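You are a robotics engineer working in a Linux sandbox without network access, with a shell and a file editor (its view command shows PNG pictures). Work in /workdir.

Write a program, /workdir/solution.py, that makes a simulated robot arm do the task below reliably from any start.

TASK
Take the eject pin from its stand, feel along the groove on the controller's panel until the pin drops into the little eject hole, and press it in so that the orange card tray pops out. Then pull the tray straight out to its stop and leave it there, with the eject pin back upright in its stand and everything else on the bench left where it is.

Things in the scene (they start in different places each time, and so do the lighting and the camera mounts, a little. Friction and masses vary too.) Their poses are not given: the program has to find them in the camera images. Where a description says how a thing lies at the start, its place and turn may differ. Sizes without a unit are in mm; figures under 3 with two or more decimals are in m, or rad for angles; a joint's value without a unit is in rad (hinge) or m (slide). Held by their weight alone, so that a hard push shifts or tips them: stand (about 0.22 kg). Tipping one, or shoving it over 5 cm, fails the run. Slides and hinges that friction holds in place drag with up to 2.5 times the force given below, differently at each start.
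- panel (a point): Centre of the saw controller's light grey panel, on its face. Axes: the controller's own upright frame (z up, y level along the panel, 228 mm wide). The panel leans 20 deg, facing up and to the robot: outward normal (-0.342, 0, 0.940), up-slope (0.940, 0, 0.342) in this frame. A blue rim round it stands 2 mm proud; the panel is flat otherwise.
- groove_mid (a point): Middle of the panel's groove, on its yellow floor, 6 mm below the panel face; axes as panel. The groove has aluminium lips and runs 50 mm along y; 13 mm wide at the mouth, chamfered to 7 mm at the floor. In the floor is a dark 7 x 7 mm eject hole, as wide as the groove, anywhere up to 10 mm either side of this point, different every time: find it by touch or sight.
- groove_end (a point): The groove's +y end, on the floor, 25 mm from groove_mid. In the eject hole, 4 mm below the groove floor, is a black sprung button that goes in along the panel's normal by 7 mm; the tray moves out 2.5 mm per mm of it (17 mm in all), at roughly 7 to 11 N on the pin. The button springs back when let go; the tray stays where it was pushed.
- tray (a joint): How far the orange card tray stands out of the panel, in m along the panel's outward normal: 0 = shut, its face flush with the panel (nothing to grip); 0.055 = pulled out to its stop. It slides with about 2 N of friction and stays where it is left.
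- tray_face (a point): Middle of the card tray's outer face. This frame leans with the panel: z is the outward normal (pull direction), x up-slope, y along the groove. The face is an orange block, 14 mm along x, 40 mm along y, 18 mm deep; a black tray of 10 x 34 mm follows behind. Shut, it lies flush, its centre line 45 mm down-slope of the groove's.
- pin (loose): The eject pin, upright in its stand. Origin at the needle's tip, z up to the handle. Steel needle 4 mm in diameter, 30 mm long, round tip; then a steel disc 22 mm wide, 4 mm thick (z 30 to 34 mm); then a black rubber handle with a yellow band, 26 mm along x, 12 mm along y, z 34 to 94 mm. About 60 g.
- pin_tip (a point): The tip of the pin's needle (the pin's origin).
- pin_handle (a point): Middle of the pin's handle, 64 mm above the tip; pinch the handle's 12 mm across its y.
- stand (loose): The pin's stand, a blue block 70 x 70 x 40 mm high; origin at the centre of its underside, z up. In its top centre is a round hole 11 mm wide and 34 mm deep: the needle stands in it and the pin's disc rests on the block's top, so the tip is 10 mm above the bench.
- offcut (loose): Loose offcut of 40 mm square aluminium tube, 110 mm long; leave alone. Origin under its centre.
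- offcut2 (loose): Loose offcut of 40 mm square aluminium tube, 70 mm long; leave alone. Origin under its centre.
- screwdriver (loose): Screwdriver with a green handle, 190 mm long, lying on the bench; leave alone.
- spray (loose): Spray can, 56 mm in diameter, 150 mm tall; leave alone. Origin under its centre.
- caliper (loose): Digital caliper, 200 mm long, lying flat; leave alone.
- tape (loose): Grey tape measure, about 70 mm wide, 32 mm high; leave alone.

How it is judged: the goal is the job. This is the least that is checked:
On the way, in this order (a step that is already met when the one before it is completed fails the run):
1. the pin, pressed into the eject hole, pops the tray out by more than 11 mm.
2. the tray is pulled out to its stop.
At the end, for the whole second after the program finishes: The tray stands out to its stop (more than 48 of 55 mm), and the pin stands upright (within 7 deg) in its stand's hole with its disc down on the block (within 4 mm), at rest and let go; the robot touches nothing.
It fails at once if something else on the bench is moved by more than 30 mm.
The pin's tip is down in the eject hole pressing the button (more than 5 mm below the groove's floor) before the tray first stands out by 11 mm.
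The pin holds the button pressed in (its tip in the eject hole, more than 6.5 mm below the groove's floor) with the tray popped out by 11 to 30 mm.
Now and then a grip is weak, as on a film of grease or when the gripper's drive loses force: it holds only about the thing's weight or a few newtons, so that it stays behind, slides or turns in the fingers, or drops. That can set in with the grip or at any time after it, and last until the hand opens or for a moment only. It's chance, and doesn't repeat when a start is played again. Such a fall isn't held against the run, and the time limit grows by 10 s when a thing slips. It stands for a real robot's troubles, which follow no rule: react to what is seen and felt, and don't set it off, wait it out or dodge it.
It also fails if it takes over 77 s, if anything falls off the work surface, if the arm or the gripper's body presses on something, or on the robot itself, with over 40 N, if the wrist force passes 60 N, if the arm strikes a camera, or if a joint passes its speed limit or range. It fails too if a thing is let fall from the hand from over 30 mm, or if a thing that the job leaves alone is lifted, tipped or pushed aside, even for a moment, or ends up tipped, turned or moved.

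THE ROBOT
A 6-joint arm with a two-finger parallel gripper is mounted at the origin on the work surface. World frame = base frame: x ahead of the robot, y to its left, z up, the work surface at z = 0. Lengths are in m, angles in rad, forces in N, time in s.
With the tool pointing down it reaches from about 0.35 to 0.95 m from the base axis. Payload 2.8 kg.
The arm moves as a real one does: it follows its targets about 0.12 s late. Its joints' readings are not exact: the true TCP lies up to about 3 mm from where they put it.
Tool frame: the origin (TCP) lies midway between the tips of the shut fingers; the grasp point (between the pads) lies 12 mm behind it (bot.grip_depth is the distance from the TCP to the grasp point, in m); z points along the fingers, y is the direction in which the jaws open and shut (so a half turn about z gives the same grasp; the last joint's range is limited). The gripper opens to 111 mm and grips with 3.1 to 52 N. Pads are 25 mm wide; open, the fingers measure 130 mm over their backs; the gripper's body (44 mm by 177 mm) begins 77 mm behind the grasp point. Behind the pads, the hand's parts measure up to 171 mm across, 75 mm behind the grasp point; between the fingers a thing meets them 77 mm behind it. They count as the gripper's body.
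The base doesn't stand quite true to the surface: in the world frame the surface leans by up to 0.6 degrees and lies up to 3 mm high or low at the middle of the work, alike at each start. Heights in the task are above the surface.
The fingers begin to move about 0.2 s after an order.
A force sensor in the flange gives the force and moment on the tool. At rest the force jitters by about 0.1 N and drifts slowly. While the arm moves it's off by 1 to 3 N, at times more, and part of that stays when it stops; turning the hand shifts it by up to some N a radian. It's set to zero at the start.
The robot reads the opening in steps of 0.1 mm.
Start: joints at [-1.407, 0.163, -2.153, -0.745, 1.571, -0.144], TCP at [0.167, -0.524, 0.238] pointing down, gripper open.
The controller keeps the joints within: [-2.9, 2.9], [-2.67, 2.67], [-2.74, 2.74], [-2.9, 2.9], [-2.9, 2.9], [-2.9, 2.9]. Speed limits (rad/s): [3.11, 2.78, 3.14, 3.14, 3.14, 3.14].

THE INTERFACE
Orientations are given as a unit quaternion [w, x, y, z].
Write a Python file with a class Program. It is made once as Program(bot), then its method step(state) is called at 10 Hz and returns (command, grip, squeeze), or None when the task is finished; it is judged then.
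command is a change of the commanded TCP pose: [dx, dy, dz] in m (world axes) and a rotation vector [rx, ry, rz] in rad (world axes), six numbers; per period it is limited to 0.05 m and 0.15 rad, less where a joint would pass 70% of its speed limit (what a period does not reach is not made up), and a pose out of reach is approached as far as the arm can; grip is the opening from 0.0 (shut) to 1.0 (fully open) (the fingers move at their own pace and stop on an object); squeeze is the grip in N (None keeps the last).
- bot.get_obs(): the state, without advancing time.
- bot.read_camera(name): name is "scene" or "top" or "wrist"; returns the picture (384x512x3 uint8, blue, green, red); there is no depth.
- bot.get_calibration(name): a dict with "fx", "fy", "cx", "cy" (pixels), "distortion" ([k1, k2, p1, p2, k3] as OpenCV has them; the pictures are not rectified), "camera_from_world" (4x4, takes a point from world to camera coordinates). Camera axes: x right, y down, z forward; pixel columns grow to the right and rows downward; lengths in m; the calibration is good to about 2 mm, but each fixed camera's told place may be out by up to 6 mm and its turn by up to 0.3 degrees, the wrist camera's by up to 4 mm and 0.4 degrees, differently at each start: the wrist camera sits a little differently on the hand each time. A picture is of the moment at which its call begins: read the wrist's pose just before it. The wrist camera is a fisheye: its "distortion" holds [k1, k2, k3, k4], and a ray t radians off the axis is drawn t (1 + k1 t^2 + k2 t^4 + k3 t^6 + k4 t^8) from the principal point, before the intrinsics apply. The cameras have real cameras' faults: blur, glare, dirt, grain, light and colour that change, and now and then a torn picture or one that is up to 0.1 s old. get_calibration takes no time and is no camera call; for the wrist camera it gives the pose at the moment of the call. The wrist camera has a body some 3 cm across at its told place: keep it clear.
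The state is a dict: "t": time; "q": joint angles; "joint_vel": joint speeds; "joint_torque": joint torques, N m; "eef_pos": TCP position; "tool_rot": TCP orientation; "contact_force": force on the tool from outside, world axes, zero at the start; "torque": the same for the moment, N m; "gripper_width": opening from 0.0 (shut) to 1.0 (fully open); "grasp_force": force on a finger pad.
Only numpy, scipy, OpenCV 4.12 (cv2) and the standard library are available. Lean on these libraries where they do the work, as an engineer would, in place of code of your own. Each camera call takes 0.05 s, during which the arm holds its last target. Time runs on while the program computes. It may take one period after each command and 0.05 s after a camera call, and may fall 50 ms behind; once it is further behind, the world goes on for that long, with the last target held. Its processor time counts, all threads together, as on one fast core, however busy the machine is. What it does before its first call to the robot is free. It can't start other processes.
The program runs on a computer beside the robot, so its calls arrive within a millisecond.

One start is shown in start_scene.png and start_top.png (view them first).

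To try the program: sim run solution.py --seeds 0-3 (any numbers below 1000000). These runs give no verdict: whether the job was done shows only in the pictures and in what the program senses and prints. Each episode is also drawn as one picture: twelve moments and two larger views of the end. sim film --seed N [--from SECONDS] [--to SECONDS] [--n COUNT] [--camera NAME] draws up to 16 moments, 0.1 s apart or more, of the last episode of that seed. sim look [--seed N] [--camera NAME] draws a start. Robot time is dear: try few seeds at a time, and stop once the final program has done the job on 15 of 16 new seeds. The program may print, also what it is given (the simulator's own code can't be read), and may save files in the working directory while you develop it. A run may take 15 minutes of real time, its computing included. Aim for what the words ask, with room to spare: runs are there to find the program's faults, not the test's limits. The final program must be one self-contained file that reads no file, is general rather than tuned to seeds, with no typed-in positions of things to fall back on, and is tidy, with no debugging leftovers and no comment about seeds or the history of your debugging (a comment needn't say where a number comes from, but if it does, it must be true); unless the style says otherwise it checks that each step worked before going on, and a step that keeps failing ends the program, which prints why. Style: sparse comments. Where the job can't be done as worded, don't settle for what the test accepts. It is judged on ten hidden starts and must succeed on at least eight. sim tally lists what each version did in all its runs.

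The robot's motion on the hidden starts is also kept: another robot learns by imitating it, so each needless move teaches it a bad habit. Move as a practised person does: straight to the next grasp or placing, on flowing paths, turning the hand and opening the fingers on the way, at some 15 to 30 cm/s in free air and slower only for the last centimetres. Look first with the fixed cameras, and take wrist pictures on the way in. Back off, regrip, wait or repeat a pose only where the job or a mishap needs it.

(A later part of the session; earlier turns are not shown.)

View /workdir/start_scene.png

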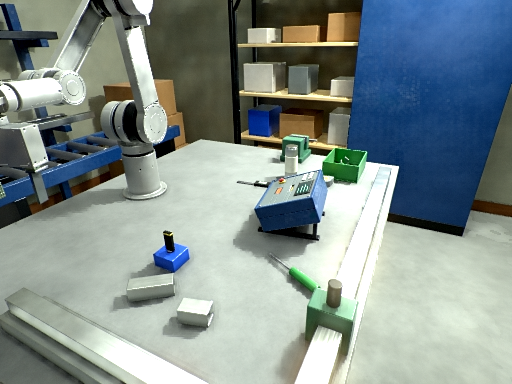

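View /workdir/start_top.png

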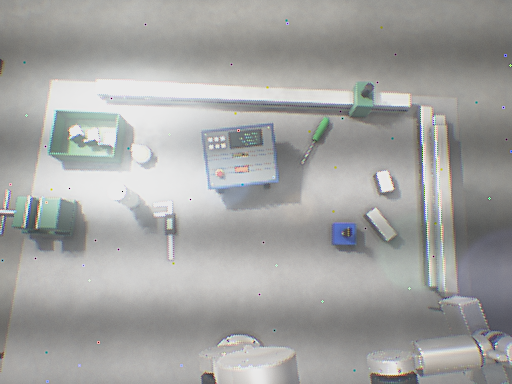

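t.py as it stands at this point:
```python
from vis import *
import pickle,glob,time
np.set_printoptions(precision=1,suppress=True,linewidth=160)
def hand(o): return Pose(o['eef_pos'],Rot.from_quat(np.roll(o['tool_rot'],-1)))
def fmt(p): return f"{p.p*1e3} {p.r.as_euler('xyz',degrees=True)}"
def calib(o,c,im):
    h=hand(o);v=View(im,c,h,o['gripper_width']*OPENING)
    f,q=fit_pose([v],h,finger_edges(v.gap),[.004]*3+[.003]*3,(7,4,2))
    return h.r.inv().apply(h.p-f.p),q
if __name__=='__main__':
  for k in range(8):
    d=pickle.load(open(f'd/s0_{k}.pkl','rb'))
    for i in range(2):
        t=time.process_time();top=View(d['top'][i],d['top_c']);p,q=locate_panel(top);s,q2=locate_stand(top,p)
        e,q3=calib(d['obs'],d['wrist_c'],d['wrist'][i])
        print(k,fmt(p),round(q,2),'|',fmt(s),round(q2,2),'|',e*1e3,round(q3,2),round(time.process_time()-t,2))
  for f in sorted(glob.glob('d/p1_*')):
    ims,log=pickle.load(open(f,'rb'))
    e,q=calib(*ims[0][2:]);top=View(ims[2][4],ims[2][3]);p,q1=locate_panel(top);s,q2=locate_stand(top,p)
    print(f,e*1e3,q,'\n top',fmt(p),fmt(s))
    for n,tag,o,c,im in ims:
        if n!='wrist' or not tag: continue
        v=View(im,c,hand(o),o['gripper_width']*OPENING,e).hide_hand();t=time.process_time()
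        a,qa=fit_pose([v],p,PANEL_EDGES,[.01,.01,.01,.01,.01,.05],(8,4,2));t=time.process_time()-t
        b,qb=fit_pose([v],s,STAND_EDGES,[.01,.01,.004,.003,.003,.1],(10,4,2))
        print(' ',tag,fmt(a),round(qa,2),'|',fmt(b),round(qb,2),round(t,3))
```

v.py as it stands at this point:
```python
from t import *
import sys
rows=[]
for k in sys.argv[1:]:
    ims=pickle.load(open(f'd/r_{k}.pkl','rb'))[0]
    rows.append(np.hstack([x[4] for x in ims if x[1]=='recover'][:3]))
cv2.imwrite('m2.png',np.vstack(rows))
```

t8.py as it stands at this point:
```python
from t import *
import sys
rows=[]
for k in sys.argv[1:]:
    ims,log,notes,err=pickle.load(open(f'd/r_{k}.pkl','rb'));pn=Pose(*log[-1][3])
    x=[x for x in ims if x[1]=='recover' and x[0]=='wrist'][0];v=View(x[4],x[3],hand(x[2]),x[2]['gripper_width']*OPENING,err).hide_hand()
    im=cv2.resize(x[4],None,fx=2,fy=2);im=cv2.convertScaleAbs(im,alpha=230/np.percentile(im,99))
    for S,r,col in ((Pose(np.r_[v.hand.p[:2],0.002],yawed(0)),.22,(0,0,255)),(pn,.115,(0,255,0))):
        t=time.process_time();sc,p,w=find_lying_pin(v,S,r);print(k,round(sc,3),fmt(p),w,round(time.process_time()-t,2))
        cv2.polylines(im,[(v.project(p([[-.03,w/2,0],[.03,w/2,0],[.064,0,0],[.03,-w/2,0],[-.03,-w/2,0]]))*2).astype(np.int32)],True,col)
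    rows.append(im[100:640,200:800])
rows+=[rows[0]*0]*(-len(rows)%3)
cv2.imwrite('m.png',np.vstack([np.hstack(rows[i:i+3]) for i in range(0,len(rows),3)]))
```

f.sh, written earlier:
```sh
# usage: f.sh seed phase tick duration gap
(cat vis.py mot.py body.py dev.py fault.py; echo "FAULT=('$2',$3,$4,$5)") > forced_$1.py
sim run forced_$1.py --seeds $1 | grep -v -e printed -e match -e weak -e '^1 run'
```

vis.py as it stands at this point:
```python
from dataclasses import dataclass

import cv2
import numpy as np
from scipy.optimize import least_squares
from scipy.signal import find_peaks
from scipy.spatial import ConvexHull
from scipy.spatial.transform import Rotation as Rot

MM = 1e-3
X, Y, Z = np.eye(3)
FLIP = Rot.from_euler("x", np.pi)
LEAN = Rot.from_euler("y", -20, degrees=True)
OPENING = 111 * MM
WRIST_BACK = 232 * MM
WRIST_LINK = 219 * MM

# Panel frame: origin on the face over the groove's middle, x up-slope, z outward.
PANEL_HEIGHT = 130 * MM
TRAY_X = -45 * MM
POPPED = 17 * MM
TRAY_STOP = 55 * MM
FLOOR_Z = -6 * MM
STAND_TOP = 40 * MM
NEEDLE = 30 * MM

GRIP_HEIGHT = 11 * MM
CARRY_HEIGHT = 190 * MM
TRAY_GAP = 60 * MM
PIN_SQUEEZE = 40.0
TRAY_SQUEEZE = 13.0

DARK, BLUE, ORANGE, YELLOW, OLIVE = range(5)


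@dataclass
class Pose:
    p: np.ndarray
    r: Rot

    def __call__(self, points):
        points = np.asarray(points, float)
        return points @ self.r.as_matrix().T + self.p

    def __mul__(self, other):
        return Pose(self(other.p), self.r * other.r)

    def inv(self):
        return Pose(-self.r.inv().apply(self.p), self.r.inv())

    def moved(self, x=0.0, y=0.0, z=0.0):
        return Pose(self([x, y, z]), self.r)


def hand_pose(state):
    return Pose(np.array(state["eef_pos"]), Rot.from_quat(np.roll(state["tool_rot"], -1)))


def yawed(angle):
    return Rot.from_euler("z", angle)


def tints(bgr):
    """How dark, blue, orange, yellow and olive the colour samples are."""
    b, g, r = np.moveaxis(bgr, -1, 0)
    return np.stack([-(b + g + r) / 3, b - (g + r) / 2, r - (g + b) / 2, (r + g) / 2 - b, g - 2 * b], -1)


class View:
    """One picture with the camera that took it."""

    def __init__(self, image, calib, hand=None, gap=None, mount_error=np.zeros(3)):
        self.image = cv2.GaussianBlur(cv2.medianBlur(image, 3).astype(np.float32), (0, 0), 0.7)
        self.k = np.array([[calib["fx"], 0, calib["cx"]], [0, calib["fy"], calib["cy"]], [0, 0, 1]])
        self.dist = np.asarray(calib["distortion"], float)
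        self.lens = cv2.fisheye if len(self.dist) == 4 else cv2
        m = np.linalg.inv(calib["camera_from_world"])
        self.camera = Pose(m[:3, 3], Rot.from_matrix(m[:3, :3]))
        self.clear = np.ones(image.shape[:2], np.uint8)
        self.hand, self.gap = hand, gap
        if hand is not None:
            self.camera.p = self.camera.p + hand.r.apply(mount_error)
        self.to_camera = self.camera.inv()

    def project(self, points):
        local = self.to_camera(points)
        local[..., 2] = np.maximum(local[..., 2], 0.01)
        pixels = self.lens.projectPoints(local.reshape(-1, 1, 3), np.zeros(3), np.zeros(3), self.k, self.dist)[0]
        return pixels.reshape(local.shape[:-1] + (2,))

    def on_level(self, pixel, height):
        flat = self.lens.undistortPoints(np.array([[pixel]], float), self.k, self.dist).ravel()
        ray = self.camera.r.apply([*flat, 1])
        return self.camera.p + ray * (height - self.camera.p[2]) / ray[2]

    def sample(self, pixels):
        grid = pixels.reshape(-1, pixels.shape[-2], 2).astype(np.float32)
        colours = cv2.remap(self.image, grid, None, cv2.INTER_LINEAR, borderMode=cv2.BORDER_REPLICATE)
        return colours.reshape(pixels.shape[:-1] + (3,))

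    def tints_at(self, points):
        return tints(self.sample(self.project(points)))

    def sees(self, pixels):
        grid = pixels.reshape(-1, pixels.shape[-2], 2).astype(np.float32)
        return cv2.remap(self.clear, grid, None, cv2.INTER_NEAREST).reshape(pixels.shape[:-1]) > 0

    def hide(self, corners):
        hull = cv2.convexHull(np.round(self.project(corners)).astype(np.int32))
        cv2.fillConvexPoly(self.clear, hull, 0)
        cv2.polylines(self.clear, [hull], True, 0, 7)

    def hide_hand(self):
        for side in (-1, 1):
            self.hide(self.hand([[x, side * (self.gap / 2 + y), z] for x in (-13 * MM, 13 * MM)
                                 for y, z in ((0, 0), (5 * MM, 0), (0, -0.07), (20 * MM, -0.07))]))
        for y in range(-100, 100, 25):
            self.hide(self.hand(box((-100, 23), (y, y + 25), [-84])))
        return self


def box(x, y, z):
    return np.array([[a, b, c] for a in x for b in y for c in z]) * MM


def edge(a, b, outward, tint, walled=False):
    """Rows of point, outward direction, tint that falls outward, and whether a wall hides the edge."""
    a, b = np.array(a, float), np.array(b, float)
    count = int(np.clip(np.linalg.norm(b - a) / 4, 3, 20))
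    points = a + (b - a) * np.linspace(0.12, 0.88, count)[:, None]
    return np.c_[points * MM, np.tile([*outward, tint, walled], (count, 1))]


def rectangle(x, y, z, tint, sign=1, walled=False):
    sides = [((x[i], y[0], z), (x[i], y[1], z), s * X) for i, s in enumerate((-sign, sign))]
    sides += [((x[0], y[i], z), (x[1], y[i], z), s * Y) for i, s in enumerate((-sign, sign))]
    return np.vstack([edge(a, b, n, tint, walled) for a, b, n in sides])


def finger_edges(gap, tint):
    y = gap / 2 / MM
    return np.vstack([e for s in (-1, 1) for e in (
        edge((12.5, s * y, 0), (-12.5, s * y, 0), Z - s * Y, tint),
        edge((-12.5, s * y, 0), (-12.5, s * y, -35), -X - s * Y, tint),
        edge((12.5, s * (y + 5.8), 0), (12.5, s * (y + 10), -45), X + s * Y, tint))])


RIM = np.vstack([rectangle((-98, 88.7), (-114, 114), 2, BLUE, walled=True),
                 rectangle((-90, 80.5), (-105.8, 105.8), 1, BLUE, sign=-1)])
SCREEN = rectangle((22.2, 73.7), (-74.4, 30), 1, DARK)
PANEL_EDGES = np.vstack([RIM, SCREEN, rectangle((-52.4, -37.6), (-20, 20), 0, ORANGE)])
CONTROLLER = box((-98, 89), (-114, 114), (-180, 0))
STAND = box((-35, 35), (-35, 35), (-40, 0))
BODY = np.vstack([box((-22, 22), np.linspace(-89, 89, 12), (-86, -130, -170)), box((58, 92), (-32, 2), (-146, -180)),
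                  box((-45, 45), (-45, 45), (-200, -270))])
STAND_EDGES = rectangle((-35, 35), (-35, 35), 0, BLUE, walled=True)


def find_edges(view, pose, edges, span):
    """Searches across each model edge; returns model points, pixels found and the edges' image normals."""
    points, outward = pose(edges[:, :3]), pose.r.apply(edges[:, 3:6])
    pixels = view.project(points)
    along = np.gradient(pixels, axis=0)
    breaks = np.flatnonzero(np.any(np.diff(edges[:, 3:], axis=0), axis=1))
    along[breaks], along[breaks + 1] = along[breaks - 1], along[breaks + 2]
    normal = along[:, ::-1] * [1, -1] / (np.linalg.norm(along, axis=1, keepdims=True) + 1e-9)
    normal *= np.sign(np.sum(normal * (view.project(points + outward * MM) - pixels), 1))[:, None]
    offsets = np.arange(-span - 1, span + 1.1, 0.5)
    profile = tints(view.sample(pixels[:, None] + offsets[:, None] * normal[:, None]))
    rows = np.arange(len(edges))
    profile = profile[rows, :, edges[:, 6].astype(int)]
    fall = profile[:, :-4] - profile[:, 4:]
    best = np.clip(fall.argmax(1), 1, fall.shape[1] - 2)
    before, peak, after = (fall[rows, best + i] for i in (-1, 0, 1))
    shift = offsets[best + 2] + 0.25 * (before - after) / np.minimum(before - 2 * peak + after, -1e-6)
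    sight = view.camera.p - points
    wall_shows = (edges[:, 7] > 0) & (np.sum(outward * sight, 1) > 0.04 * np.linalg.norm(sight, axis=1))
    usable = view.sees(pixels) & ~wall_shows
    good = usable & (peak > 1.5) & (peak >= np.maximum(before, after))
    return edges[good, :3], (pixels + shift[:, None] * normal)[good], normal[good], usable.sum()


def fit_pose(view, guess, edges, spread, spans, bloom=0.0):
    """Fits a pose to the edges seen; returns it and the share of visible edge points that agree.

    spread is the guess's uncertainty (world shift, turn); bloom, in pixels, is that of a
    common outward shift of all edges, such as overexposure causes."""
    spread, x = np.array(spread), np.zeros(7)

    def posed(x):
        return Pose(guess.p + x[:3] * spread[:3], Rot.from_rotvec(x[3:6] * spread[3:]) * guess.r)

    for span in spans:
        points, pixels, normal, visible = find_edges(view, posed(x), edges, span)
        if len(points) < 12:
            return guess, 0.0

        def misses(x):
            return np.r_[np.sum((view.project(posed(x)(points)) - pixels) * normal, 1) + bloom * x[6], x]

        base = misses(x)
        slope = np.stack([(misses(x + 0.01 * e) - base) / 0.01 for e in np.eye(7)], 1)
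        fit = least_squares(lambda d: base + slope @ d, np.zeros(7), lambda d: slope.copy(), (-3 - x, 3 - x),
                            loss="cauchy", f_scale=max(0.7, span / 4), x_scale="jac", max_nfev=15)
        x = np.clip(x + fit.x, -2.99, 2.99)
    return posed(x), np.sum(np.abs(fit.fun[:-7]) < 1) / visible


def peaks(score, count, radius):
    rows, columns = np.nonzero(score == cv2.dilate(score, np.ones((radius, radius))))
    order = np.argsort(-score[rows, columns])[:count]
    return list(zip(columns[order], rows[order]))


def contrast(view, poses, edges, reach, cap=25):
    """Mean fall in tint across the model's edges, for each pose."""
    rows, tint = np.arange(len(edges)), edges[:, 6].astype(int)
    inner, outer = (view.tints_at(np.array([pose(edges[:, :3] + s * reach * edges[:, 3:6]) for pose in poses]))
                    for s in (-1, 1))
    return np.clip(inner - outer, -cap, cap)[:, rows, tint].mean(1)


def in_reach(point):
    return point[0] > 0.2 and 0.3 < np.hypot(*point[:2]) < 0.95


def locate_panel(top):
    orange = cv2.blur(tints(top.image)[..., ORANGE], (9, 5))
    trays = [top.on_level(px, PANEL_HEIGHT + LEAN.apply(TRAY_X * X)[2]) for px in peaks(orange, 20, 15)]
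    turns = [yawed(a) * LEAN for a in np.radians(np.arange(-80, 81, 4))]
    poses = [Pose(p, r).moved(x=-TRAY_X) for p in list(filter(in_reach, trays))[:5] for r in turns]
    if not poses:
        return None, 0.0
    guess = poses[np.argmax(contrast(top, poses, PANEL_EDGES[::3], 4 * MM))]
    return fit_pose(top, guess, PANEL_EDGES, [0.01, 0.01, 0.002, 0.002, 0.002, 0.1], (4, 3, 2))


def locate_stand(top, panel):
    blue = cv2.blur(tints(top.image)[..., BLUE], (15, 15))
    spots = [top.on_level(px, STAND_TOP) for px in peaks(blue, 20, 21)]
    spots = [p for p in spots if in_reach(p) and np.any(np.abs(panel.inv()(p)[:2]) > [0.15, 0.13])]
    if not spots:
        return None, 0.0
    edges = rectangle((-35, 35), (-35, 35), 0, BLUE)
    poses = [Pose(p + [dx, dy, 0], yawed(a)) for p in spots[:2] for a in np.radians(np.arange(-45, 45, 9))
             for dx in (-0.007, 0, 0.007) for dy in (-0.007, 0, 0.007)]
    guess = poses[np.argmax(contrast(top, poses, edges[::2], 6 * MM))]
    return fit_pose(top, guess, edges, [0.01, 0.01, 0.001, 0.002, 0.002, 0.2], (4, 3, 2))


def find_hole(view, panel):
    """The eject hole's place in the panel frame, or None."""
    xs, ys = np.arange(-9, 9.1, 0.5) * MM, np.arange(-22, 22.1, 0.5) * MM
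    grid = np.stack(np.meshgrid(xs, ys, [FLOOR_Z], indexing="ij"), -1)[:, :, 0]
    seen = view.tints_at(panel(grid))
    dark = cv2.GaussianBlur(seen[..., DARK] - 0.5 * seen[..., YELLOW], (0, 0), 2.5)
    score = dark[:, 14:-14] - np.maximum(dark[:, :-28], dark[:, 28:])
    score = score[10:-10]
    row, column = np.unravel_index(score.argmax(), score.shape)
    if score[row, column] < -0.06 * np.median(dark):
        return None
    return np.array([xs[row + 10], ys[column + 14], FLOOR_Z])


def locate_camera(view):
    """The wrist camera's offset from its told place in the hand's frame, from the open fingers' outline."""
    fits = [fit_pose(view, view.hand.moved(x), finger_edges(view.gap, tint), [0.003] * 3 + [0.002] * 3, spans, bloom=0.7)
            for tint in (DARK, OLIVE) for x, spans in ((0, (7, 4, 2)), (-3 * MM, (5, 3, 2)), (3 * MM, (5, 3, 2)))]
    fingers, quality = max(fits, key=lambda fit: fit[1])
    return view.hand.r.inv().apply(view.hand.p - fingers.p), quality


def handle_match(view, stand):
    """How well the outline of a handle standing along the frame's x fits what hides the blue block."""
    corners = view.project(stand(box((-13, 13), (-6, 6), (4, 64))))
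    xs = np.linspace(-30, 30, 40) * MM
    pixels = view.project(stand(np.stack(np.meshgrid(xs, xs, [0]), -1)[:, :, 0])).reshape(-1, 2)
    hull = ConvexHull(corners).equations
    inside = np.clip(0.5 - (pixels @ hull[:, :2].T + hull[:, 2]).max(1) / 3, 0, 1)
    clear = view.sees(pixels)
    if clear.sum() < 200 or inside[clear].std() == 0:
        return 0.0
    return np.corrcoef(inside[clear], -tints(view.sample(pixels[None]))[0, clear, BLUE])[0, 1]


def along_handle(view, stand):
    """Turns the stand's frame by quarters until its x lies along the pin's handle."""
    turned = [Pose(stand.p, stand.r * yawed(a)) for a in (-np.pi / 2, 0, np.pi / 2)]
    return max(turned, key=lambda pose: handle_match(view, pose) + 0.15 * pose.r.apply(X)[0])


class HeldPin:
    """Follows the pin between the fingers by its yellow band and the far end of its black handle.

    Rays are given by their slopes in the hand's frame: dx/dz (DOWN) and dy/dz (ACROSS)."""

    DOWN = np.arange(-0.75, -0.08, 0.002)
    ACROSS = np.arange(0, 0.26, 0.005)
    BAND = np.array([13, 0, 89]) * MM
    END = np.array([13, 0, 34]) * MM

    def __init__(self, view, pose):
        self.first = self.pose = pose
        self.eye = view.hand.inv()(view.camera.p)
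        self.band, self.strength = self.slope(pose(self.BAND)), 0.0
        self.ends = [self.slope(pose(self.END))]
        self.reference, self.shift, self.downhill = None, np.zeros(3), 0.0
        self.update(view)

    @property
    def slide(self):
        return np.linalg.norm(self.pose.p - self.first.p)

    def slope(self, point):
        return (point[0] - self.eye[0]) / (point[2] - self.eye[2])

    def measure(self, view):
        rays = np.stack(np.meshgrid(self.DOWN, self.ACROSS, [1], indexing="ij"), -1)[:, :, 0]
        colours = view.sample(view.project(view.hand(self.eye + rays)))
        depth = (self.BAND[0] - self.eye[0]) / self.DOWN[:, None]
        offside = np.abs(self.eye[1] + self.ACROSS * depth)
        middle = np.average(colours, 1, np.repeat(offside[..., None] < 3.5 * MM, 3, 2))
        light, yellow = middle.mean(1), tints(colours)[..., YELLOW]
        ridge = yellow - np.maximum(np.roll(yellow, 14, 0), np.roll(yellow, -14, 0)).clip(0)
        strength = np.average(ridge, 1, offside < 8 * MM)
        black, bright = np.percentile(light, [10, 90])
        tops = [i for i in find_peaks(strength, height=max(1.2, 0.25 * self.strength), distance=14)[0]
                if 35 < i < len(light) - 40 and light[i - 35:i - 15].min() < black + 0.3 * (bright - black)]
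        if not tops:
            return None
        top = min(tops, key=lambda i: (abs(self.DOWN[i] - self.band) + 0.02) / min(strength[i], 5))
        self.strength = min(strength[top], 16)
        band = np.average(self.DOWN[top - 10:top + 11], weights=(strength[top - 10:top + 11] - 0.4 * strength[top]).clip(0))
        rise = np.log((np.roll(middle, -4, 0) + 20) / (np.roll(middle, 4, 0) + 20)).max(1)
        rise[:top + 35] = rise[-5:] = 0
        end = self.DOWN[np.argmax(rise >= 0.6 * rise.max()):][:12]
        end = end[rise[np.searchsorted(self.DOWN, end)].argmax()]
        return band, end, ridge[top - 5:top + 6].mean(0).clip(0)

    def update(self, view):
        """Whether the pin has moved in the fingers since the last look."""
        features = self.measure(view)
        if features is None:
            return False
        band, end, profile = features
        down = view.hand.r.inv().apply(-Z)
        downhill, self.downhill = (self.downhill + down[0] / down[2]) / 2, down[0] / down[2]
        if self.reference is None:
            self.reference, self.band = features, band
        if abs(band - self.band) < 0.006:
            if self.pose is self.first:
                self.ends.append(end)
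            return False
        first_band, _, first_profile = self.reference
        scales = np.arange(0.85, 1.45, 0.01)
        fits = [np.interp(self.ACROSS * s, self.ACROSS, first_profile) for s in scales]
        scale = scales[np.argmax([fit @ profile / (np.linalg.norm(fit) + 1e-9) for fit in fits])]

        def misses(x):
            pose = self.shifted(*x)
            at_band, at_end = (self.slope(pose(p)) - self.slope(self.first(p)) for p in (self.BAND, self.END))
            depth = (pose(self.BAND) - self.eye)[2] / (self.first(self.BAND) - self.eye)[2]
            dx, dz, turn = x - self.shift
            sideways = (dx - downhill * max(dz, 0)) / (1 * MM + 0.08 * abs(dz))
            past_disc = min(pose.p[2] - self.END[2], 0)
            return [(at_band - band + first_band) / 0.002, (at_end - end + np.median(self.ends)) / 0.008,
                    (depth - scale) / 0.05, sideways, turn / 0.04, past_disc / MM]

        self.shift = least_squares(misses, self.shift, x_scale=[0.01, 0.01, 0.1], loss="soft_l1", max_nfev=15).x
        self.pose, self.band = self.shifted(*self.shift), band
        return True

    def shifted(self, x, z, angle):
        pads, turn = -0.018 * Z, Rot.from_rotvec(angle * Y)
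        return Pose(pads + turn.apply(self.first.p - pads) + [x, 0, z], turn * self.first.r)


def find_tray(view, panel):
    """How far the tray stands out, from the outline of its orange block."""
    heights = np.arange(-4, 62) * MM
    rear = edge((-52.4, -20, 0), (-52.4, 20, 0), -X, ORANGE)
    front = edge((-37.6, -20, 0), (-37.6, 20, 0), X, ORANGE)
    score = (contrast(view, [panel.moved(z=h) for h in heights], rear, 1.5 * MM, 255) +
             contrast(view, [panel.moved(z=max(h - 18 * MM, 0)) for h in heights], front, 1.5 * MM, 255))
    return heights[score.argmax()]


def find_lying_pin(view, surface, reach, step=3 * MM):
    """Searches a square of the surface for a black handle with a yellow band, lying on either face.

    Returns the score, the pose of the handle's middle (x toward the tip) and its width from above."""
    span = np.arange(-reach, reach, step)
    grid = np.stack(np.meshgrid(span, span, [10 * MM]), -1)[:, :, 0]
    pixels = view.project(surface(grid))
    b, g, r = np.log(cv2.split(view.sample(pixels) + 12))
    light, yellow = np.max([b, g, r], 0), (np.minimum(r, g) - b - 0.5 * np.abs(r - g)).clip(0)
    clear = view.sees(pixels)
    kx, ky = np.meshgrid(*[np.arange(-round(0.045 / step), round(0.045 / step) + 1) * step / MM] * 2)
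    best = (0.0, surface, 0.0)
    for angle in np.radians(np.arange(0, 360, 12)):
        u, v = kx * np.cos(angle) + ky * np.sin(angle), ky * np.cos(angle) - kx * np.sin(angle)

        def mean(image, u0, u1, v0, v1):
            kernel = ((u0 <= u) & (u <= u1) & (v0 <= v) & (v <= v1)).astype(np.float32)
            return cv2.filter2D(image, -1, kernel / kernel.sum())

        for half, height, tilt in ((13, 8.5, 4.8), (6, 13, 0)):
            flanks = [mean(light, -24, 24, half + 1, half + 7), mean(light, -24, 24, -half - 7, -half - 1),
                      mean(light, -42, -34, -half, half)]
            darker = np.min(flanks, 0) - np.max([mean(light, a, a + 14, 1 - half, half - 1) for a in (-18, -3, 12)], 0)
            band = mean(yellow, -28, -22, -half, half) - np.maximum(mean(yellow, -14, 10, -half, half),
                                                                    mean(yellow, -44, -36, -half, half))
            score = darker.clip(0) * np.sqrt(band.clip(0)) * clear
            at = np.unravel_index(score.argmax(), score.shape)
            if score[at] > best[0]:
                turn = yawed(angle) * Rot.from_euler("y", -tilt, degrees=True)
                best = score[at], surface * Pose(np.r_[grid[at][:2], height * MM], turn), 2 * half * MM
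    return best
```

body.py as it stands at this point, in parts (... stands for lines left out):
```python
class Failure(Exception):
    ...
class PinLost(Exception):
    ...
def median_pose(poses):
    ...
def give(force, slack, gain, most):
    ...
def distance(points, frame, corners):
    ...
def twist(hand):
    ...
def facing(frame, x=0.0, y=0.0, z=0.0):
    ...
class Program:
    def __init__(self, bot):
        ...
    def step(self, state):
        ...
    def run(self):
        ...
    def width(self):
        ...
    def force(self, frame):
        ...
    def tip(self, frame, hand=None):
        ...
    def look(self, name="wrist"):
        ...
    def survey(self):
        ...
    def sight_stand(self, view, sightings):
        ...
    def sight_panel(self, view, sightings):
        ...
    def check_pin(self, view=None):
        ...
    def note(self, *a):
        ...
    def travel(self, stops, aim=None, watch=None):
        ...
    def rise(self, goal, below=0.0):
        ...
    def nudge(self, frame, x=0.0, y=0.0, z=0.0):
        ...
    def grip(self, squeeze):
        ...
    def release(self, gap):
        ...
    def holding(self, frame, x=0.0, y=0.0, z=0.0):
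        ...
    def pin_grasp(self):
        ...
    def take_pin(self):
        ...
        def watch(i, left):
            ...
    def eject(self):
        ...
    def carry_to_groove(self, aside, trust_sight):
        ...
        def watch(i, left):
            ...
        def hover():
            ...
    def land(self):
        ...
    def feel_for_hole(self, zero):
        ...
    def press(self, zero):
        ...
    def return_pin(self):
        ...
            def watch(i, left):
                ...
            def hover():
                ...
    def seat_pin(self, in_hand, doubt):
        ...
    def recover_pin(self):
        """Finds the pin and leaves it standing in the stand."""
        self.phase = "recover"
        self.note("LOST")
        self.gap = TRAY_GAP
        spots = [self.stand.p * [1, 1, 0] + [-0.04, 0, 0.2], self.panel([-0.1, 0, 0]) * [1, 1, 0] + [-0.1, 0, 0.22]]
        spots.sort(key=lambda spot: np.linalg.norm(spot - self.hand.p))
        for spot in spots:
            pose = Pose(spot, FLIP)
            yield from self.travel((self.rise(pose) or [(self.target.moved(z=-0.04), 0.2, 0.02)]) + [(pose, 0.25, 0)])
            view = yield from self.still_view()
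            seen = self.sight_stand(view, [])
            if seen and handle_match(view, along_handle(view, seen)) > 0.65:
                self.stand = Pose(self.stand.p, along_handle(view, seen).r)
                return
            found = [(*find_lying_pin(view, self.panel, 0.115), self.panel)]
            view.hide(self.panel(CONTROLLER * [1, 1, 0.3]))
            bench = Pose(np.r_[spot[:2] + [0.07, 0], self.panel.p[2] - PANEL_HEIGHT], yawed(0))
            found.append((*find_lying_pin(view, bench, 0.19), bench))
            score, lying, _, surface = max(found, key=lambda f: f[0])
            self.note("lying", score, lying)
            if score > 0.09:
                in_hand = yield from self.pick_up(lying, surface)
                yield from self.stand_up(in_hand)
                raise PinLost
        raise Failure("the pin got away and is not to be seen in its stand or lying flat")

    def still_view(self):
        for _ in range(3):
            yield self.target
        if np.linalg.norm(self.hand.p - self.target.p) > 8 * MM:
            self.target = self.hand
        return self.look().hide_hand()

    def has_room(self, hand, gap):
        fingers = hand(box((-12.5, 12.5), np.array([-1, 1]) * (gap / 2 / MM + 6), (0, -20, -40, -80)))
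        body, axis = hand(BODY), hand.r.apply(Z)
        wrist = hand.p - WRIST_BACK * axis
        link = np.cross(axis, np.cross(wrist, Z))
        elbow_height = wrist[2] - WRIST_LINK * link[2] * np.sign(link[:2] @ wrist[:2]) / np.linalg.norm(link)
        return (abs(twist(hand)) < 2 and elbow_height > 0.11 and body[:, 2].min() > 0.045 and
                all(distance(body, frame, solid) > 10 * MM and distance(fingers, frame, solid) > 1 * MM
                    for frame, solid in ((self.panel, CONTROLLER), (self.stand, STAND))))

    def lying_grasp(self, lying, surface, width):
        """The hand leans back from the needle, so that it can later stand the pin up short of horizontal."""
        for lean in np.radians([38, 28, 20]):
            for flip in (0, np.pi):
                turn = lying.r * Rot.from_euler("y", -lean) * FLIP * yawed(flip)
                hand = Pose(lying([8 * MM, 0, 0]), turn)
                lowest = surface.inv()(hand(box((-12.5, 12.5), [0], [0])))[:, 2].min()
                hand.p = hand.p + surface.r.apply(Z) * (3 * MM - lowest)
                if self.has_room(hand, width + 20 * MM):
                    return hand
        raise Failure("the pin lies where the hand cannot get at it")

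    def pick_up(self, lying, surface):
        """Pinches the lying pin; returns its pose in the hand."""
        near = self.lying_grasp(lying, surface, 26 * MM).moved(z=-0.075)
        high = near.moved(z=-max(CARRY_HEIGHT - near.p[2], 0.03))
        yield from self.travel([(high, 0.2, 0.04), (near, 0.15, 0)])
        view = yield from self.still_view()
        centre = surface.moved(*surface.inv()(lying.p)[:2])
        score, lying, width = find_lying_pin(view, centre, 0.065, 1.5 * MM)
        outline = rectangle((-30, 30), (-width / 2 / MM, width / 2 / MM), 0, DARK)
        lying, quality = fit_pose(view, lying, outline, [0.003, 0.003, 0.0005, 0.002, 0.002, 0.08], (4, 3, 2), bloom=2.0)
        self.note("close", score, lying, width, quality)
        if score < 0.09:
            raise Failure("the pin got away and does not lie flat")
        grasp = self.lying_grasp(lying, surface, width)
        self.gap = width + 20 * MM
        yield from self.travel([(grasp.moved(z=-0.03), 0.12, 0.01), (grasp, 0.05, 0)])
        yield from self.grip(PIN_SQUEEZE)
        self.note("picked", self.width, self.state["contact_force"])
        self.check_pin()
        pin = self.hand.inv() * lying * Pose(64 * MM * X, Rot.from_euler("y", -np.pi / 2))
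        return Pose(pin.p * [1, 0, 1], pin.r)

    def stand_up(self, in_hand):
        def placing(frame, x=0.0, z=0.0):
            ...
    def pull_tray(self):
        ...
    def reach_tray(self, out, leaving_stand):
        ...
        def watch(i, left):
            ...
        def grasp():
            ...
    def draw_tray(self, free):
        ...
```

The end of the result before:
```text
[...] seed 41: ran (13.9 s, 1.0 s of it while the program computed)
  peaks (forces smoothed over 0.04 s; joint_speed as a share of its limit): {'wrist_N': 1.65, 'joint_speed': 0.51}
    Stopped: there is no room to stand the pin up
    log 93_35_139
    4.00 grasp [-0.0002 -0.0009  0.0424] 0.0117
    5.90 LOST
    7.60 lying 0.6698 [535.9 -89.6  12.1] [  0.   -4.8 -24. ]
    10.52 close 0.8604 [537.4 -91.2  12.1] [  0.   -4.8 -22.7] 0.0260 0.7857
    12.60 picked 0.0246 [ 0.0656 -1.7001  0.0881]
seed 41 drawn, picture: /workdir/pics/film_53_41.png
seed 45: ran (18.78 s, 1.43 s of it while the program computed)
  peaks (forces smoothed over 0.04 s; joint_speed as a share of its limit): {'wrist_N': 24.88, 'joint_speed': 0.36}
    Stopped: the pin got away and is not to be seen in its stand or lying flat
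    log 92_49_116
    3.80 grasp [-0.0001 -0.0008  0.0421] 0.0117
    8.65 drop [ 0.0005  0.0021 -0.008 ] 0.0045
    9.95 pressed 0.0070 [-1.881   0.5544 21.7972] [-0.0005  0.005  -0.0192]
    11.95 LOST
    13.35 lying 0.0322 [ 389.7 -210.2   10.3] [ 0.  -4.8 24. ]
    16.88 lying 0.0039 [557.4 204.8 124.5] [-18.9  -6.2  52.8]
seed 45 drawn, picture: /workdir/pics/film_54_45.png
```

```bash
cd /workdir; cat > v.py <<'E'
from t import *
import sys
W=[]
for k in sys.argv[1:]:
    ims=pickle.load(open(f'd/r_{k}.pkl','rb'))[0]
    W+=[cv2.convertScaleAbs(x[4],alpha=230/np.percentile(x[4],99)) for x in ims if x[1]=='recover']
W+=[W[0]*0]*(-len(W)%3)
cv2.imwrite('m2.png',np.vstack([np.hstack(W[i:i+3]) for i in range(0,len(W),3)]))
E
python3 v.py 93_35_139 92_49_116
```

View /workdir/m2.png

View /workdir/pics/film_53_41.png

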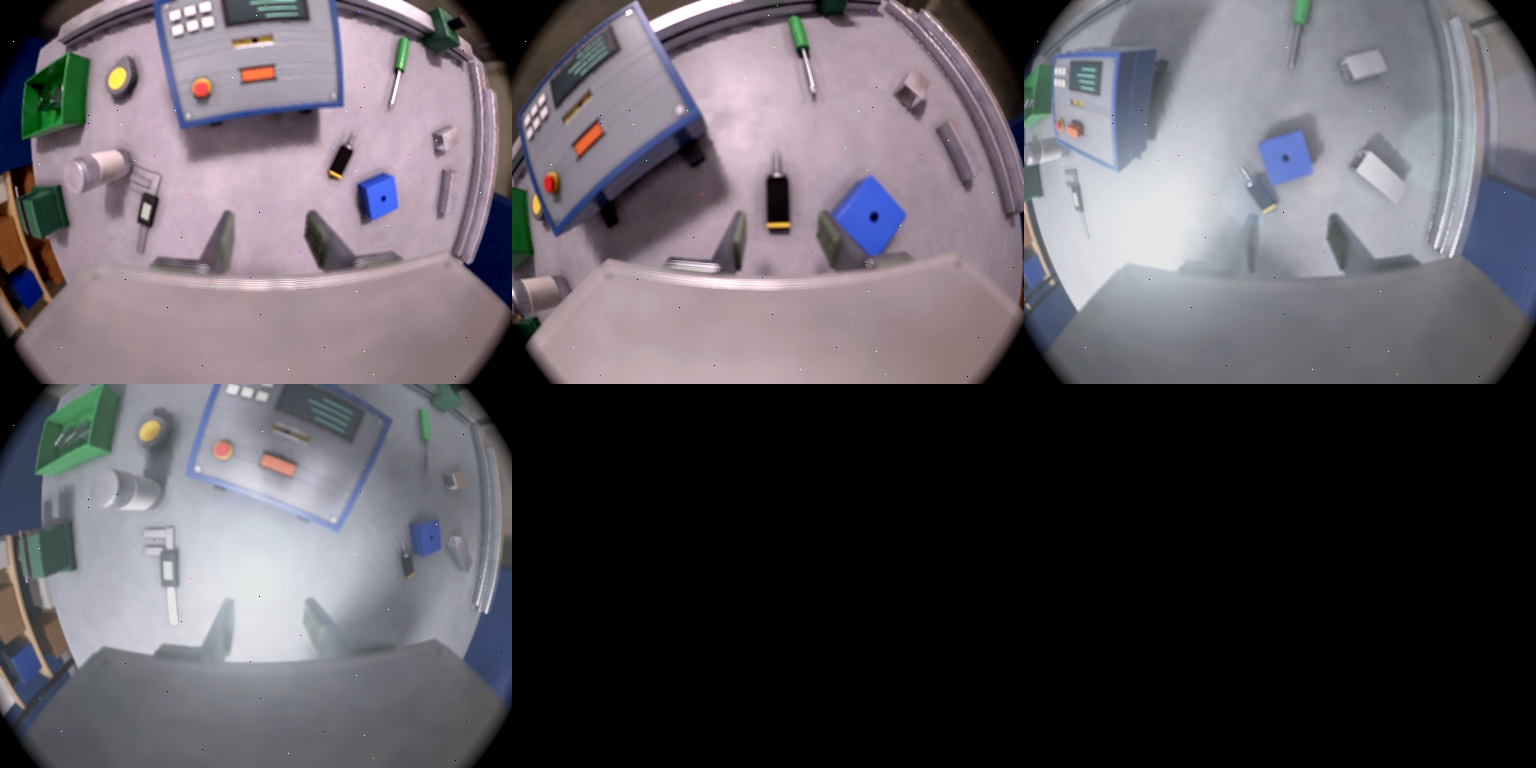

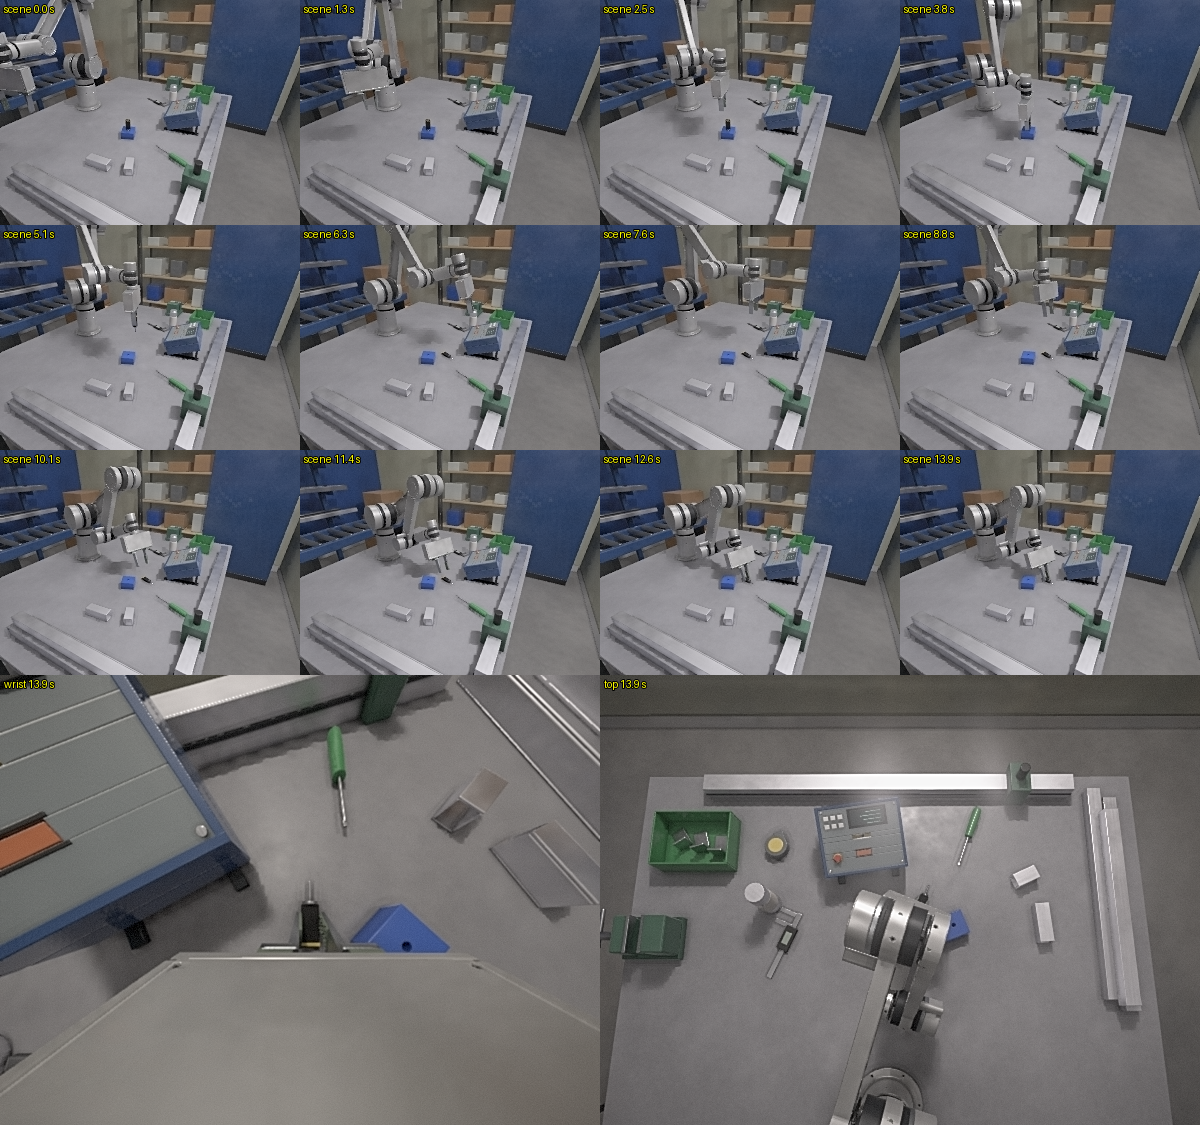

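```bash
cd /workdir; cat > t9.py <<'E'
exec(open('vis.py').read()+open('mot.py').read()+open('body.py').read())
import pickle
from t import fmt
ims,log,notes,err=pickle.load(open('d/r_93_35_139.pkl','rb'));P=Program(None);P.panel=Pose(*log[-1][3]);P.stand=Pose(*log[-1][4]);h=hand_pose(log[-1][1])
lying=Pose(np.array([537.4,-91.2,12.1])*MM,Rot.from_euler('xyz',[0,-4.8,-22.7],degrees=True))
pin=h.inv()*lying*Pose(64*MM*X,Rot.from_euler('y',-np.pi/2));print(fmt(pin),fmt(P.stand),log[-1][1]['q'],twist(h))
for a in (0,90,180,270):
    H=Pose(P.stand.p,P.stand.r*yawed(np.radians(a))).moved(z=-NEEDLE)*pin.inv();b=H(BODY)
    print(a,fmt(H),twist(H),b[:,2].min(),distance(b,P.panel,CONTROLLER),distance(b,P.stand,STAND),P.has_room(H,.06))
ims,log,notes,err=pickle.load(open('d/r_92_49_116.pkl','rb'))
x=[x for x in ims if x[1]=='recover'][0];v=View(x[4],x[3],hand_pose(x[2]),.06,err).hide_hand()
r=find_lying_pin(v,Pose(np.r_[v.hand.p[:2],.002],yawed(0)),.15);print(r[0],fmt(r[1]),r[2],v.project(r[1]([[0,0,0],[.064,0,0]])),x[4][190,238],x[4][190,215])
E
python3 t9.py
```

```text
[52.9 -0.3 18.6] [-180.    69.9    0. ] [ 472.4 -182.6   40. ] [-0.  0. 22.] [-0.3  1.2 -2.3 -2.4  1.5  0.1] -0.2238988380137588
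0 [ 471.9 -183.2   66.1] [-180.    69.9   22.1] 0.7550262746422685 0.029754527527569886 -0.001984709219066752 0.05263359097147127 False
90 [ 472.9 -183.1   66.1] [-179.9   69.9  112.1] 2.3248679666517287 0.02974760559904952 0.09225280432195124 0.05263359097147133 False
180 [ 472.8 -182.    66.1] [-179.9   69.9 -157.9] -2.3894504741938416 0.029757726448020272 0.2078717090284506 0.05263359097147133 False
270 [ 471.8 -182.1   66.1] [-180.    69.9  -67.9] -0.8177023333630141 0.0297646483765407 0.15424948623200185 0.05263359097147138 False
0.031227076 [ 390.1 -209.8   10.5] [ 0.  -4.8 24. ] 0.026000000000000002 [[240.2 195.7]
 [224.  163. ]] [144 125 113] [224 209 202]
```

```bash
cd /workdir; python3 - <<'E'
s=open('vis.py').read()
s=s.replace("    b, g, r = np.log(cv2.split(view.sample(pixels) + 12))\n","    colours = np.log(view.sample(pixels) + 12)\n    b, g, r = cv2.split(colours - np.median(colours, (0, 1)))\n")
open('vis.py','w').write(s)
s=open('body.py').read()
s=s.replace("lying([8 * MM, 0, 0])","lying([-7 * MM, 0, 0])").replace("body[:, 2].min() > 0.045","body[:, 2].min() > 0.042")
s=s.replace("""            if score > 0.09:
                in_hand = yield from self.pick_up(lying, surface)
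                yield from self.stand_up(in_hand)
                raise PinLost
""","""            in_hand = score > 0.05 and (yield from self.pick_up(lying, surface))
            if in_hand:
                yield from self.stand_up(in_hand)
                raise PinLost
""").replace("""        if score < 0.09:
            raise Failure("the pin got away and does not lie flat")
""","""        if score < 0.06 or quality < 0.5:
            return None
""").replace('"""Pinches the lying pin; returns its pose in the hand."""','"""Pinches the lying pin if a closer look confirms it; returns its pose in the hand."""')
s=s.replace("""            view = yield from self.still_view()
            self.note("before", frame.inv()((self.hand * in_hand).p))
""","""            yield from self.settle()
""").replace("""    def still_view(self):
        for _ in range(3):
            yield self.target
        if np.linalg.norm(self.hand.p - self.target.p) > 8 * MM:
            self.target = self.hand
        return self.look().hide_hand()
""","""    def settle(self):
        \"\"\"Lets the arm catch up, and accepts where it is if a joint's limit cut the move short.\"\"\"
        for _ in range(3):
            yield self.target
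        if np.linalg.norm(self.hand.p - self.target.p) > 8 * MM:
            self.target = self.hand
""").replace("view = yield from self.still_view()","yield from self.settle()\n@@view = self.look().hide_hand()")
import re
s=re.sub(r"( +)(yield from self.settle\(\)\n)@@",r"\1\2\1",s)
open('body.py','w').write(s)
E
python3 t9.py | tail -2; python3 t8.py 97_52_126 102_52_122 108_43_115; for a in "41 carry 11 3 18" "45 back 13 3 18" "46 carry 14 3 18"; do bash f.sh $a; done
```

```text
0.04321209 [ 390.1 -209.8   10.5] [-0.  -4.8 12. ] 0.026000000000000002 [[240.2 195.7]
 [231.5 160.5]] [144 125 113] [224 209 202]
97_52_126 0.056 [ 501.4 -281.5   10.5] [  0.   -4.8 -72. ] 0.026000000000000002 0.67
97_52_126 0.022 [668.1 176.3 139.6] [ -3.4 -23.8  -7.3] 0.026000000000000002 0.4
102_52_122 0.045 [568.1 -11.9  10.5] [  0.   -4.8 -60. ] 0.026000000000000002 0.7
102_52_122 0.028 [670.9 -79.4 162.2] [ -0.6 -19.7  11.9] 0.012 0.37
108_43_115 0.071 [ 473.3 -240.1   10.5] [  0.   -4.8 -72. ] 0.026000000000000002 0.7
108_43_115 0.052 [632.2 -15.  160.3] [   0.5   19.5 -161.7] 0.012 0.37
seed 41: ran (44.55 s, 0.95 s of it while the program computed)
  peaks (forces smoothed over 0.04 s; joint_speed as a share of its limit): {'wrist_N': 26.07, 'joint_speed': 0.63}
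    log 93_35_139
    4.00 grasp [-0.0002 -0.0009  0.0424] 0.0117
    5.90 LOST
    7.60 lying 0.7380 [535.9 -89.6  12.1] [  0.   -4.8 -24. ]
    10.57 close 0.9029 [537.7 -91.2  12.1] [  0.   -4.8 -23.1] 0.0260 0.7857
    12.55 picked 0.0238 [-0.147  -1.5924 -0.0815]
    19.65 put -0.0290 [-0.098  -1.8236  9.7146]
    20.75 LOST
    25.95 grasp [-0.0004 -0.001   0.0424] 0.0117
    31.10 drop [ 0.0011 -0.0054 -0.0088] -0.0045
    32.60 pressed 0.0076 [-3.6894  1.9795 20.7597] [ 0.0007 -0.005  -0.0204]
    37.05 put -0.0300 [-0.5072  1.4058  5.6242]
    37.75 seated 0.8909
    37.90 seated 0.9169
    40.20 heights [0.02 0.02 0.02]
    42.10 pulled 0.0376 [  8.9928   2.2699 -12.3111]
    43.20 tray 0.0570 True
seed 41 drawn, picture: /workdir/pics/film_55_41.png
seed 45: ran (18.6 s, 1.25 s of it while the program computed)
  peaks (forces smoothed over 0.04 s; joint_speed as a share of its limit): {'wrist_N': 24.88, 'joint_speed': 0.36}
    Stopped: the pin got away and is not to be seen in its stand or lying flat
    log 92_49_116
    3.80 grasp [-0.0001 -0.0008  0.0421] 0.0117
    8.65 drop [ 0.0005  0.0021 -0.008 ] 0.0045
    9.95 pressed 0.0070 [-1.881   0.5544 21.7972] [-0.0005  0.005  -0.0192]
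    11.95 LOST
    13.35 lying 0.0412 [ 389.7 -210.2   10.3] [ 0.  -4.8 24. ]
    16.71 lying 0.0168 [350.7 309.7  10.3] [  0.   -4.8 -60. ]
seed 45 drawn, picture: /workdir/pics/film_56_45.png
seed 46: ran (17.47 s, 1.68 s of it while the program computed)
  peaks (forces smoothed over 0.04 s; joint_speed as a share of its limit): {'wrist_N': 1.8, 'joint_speed': 0.28}
    Stopped: the pin got away and is not to be seen in its stand or lying flat
    log 96_45_124
    3.80 grasp [0.0003 0.0001 0.0419] 0.0117
    5.60 SLIP [-15.9   0.   73.6] [180.   -0.7   0. ]
    6.00 LOST
    7.80 lying 0.0913 [363.  -36.7  12.3] [  0.   -4.8 168. ]
    10.35 close 0.0625 [356.5 -40.5  12.3] [  0.   -4.8 153. ] 0.0260 0.3571
    12.79 lying 0.3431 [359.8 -35.7  12.3] [  0.   -4.8 180. ]
    15.78 close 0.1271 [357.7 -40.4  12.3] [  0.   -4.8 153. ] 0.0260 0.3810
seed 46 drawn, picture: /workdir/pics/film_57_46.png
```

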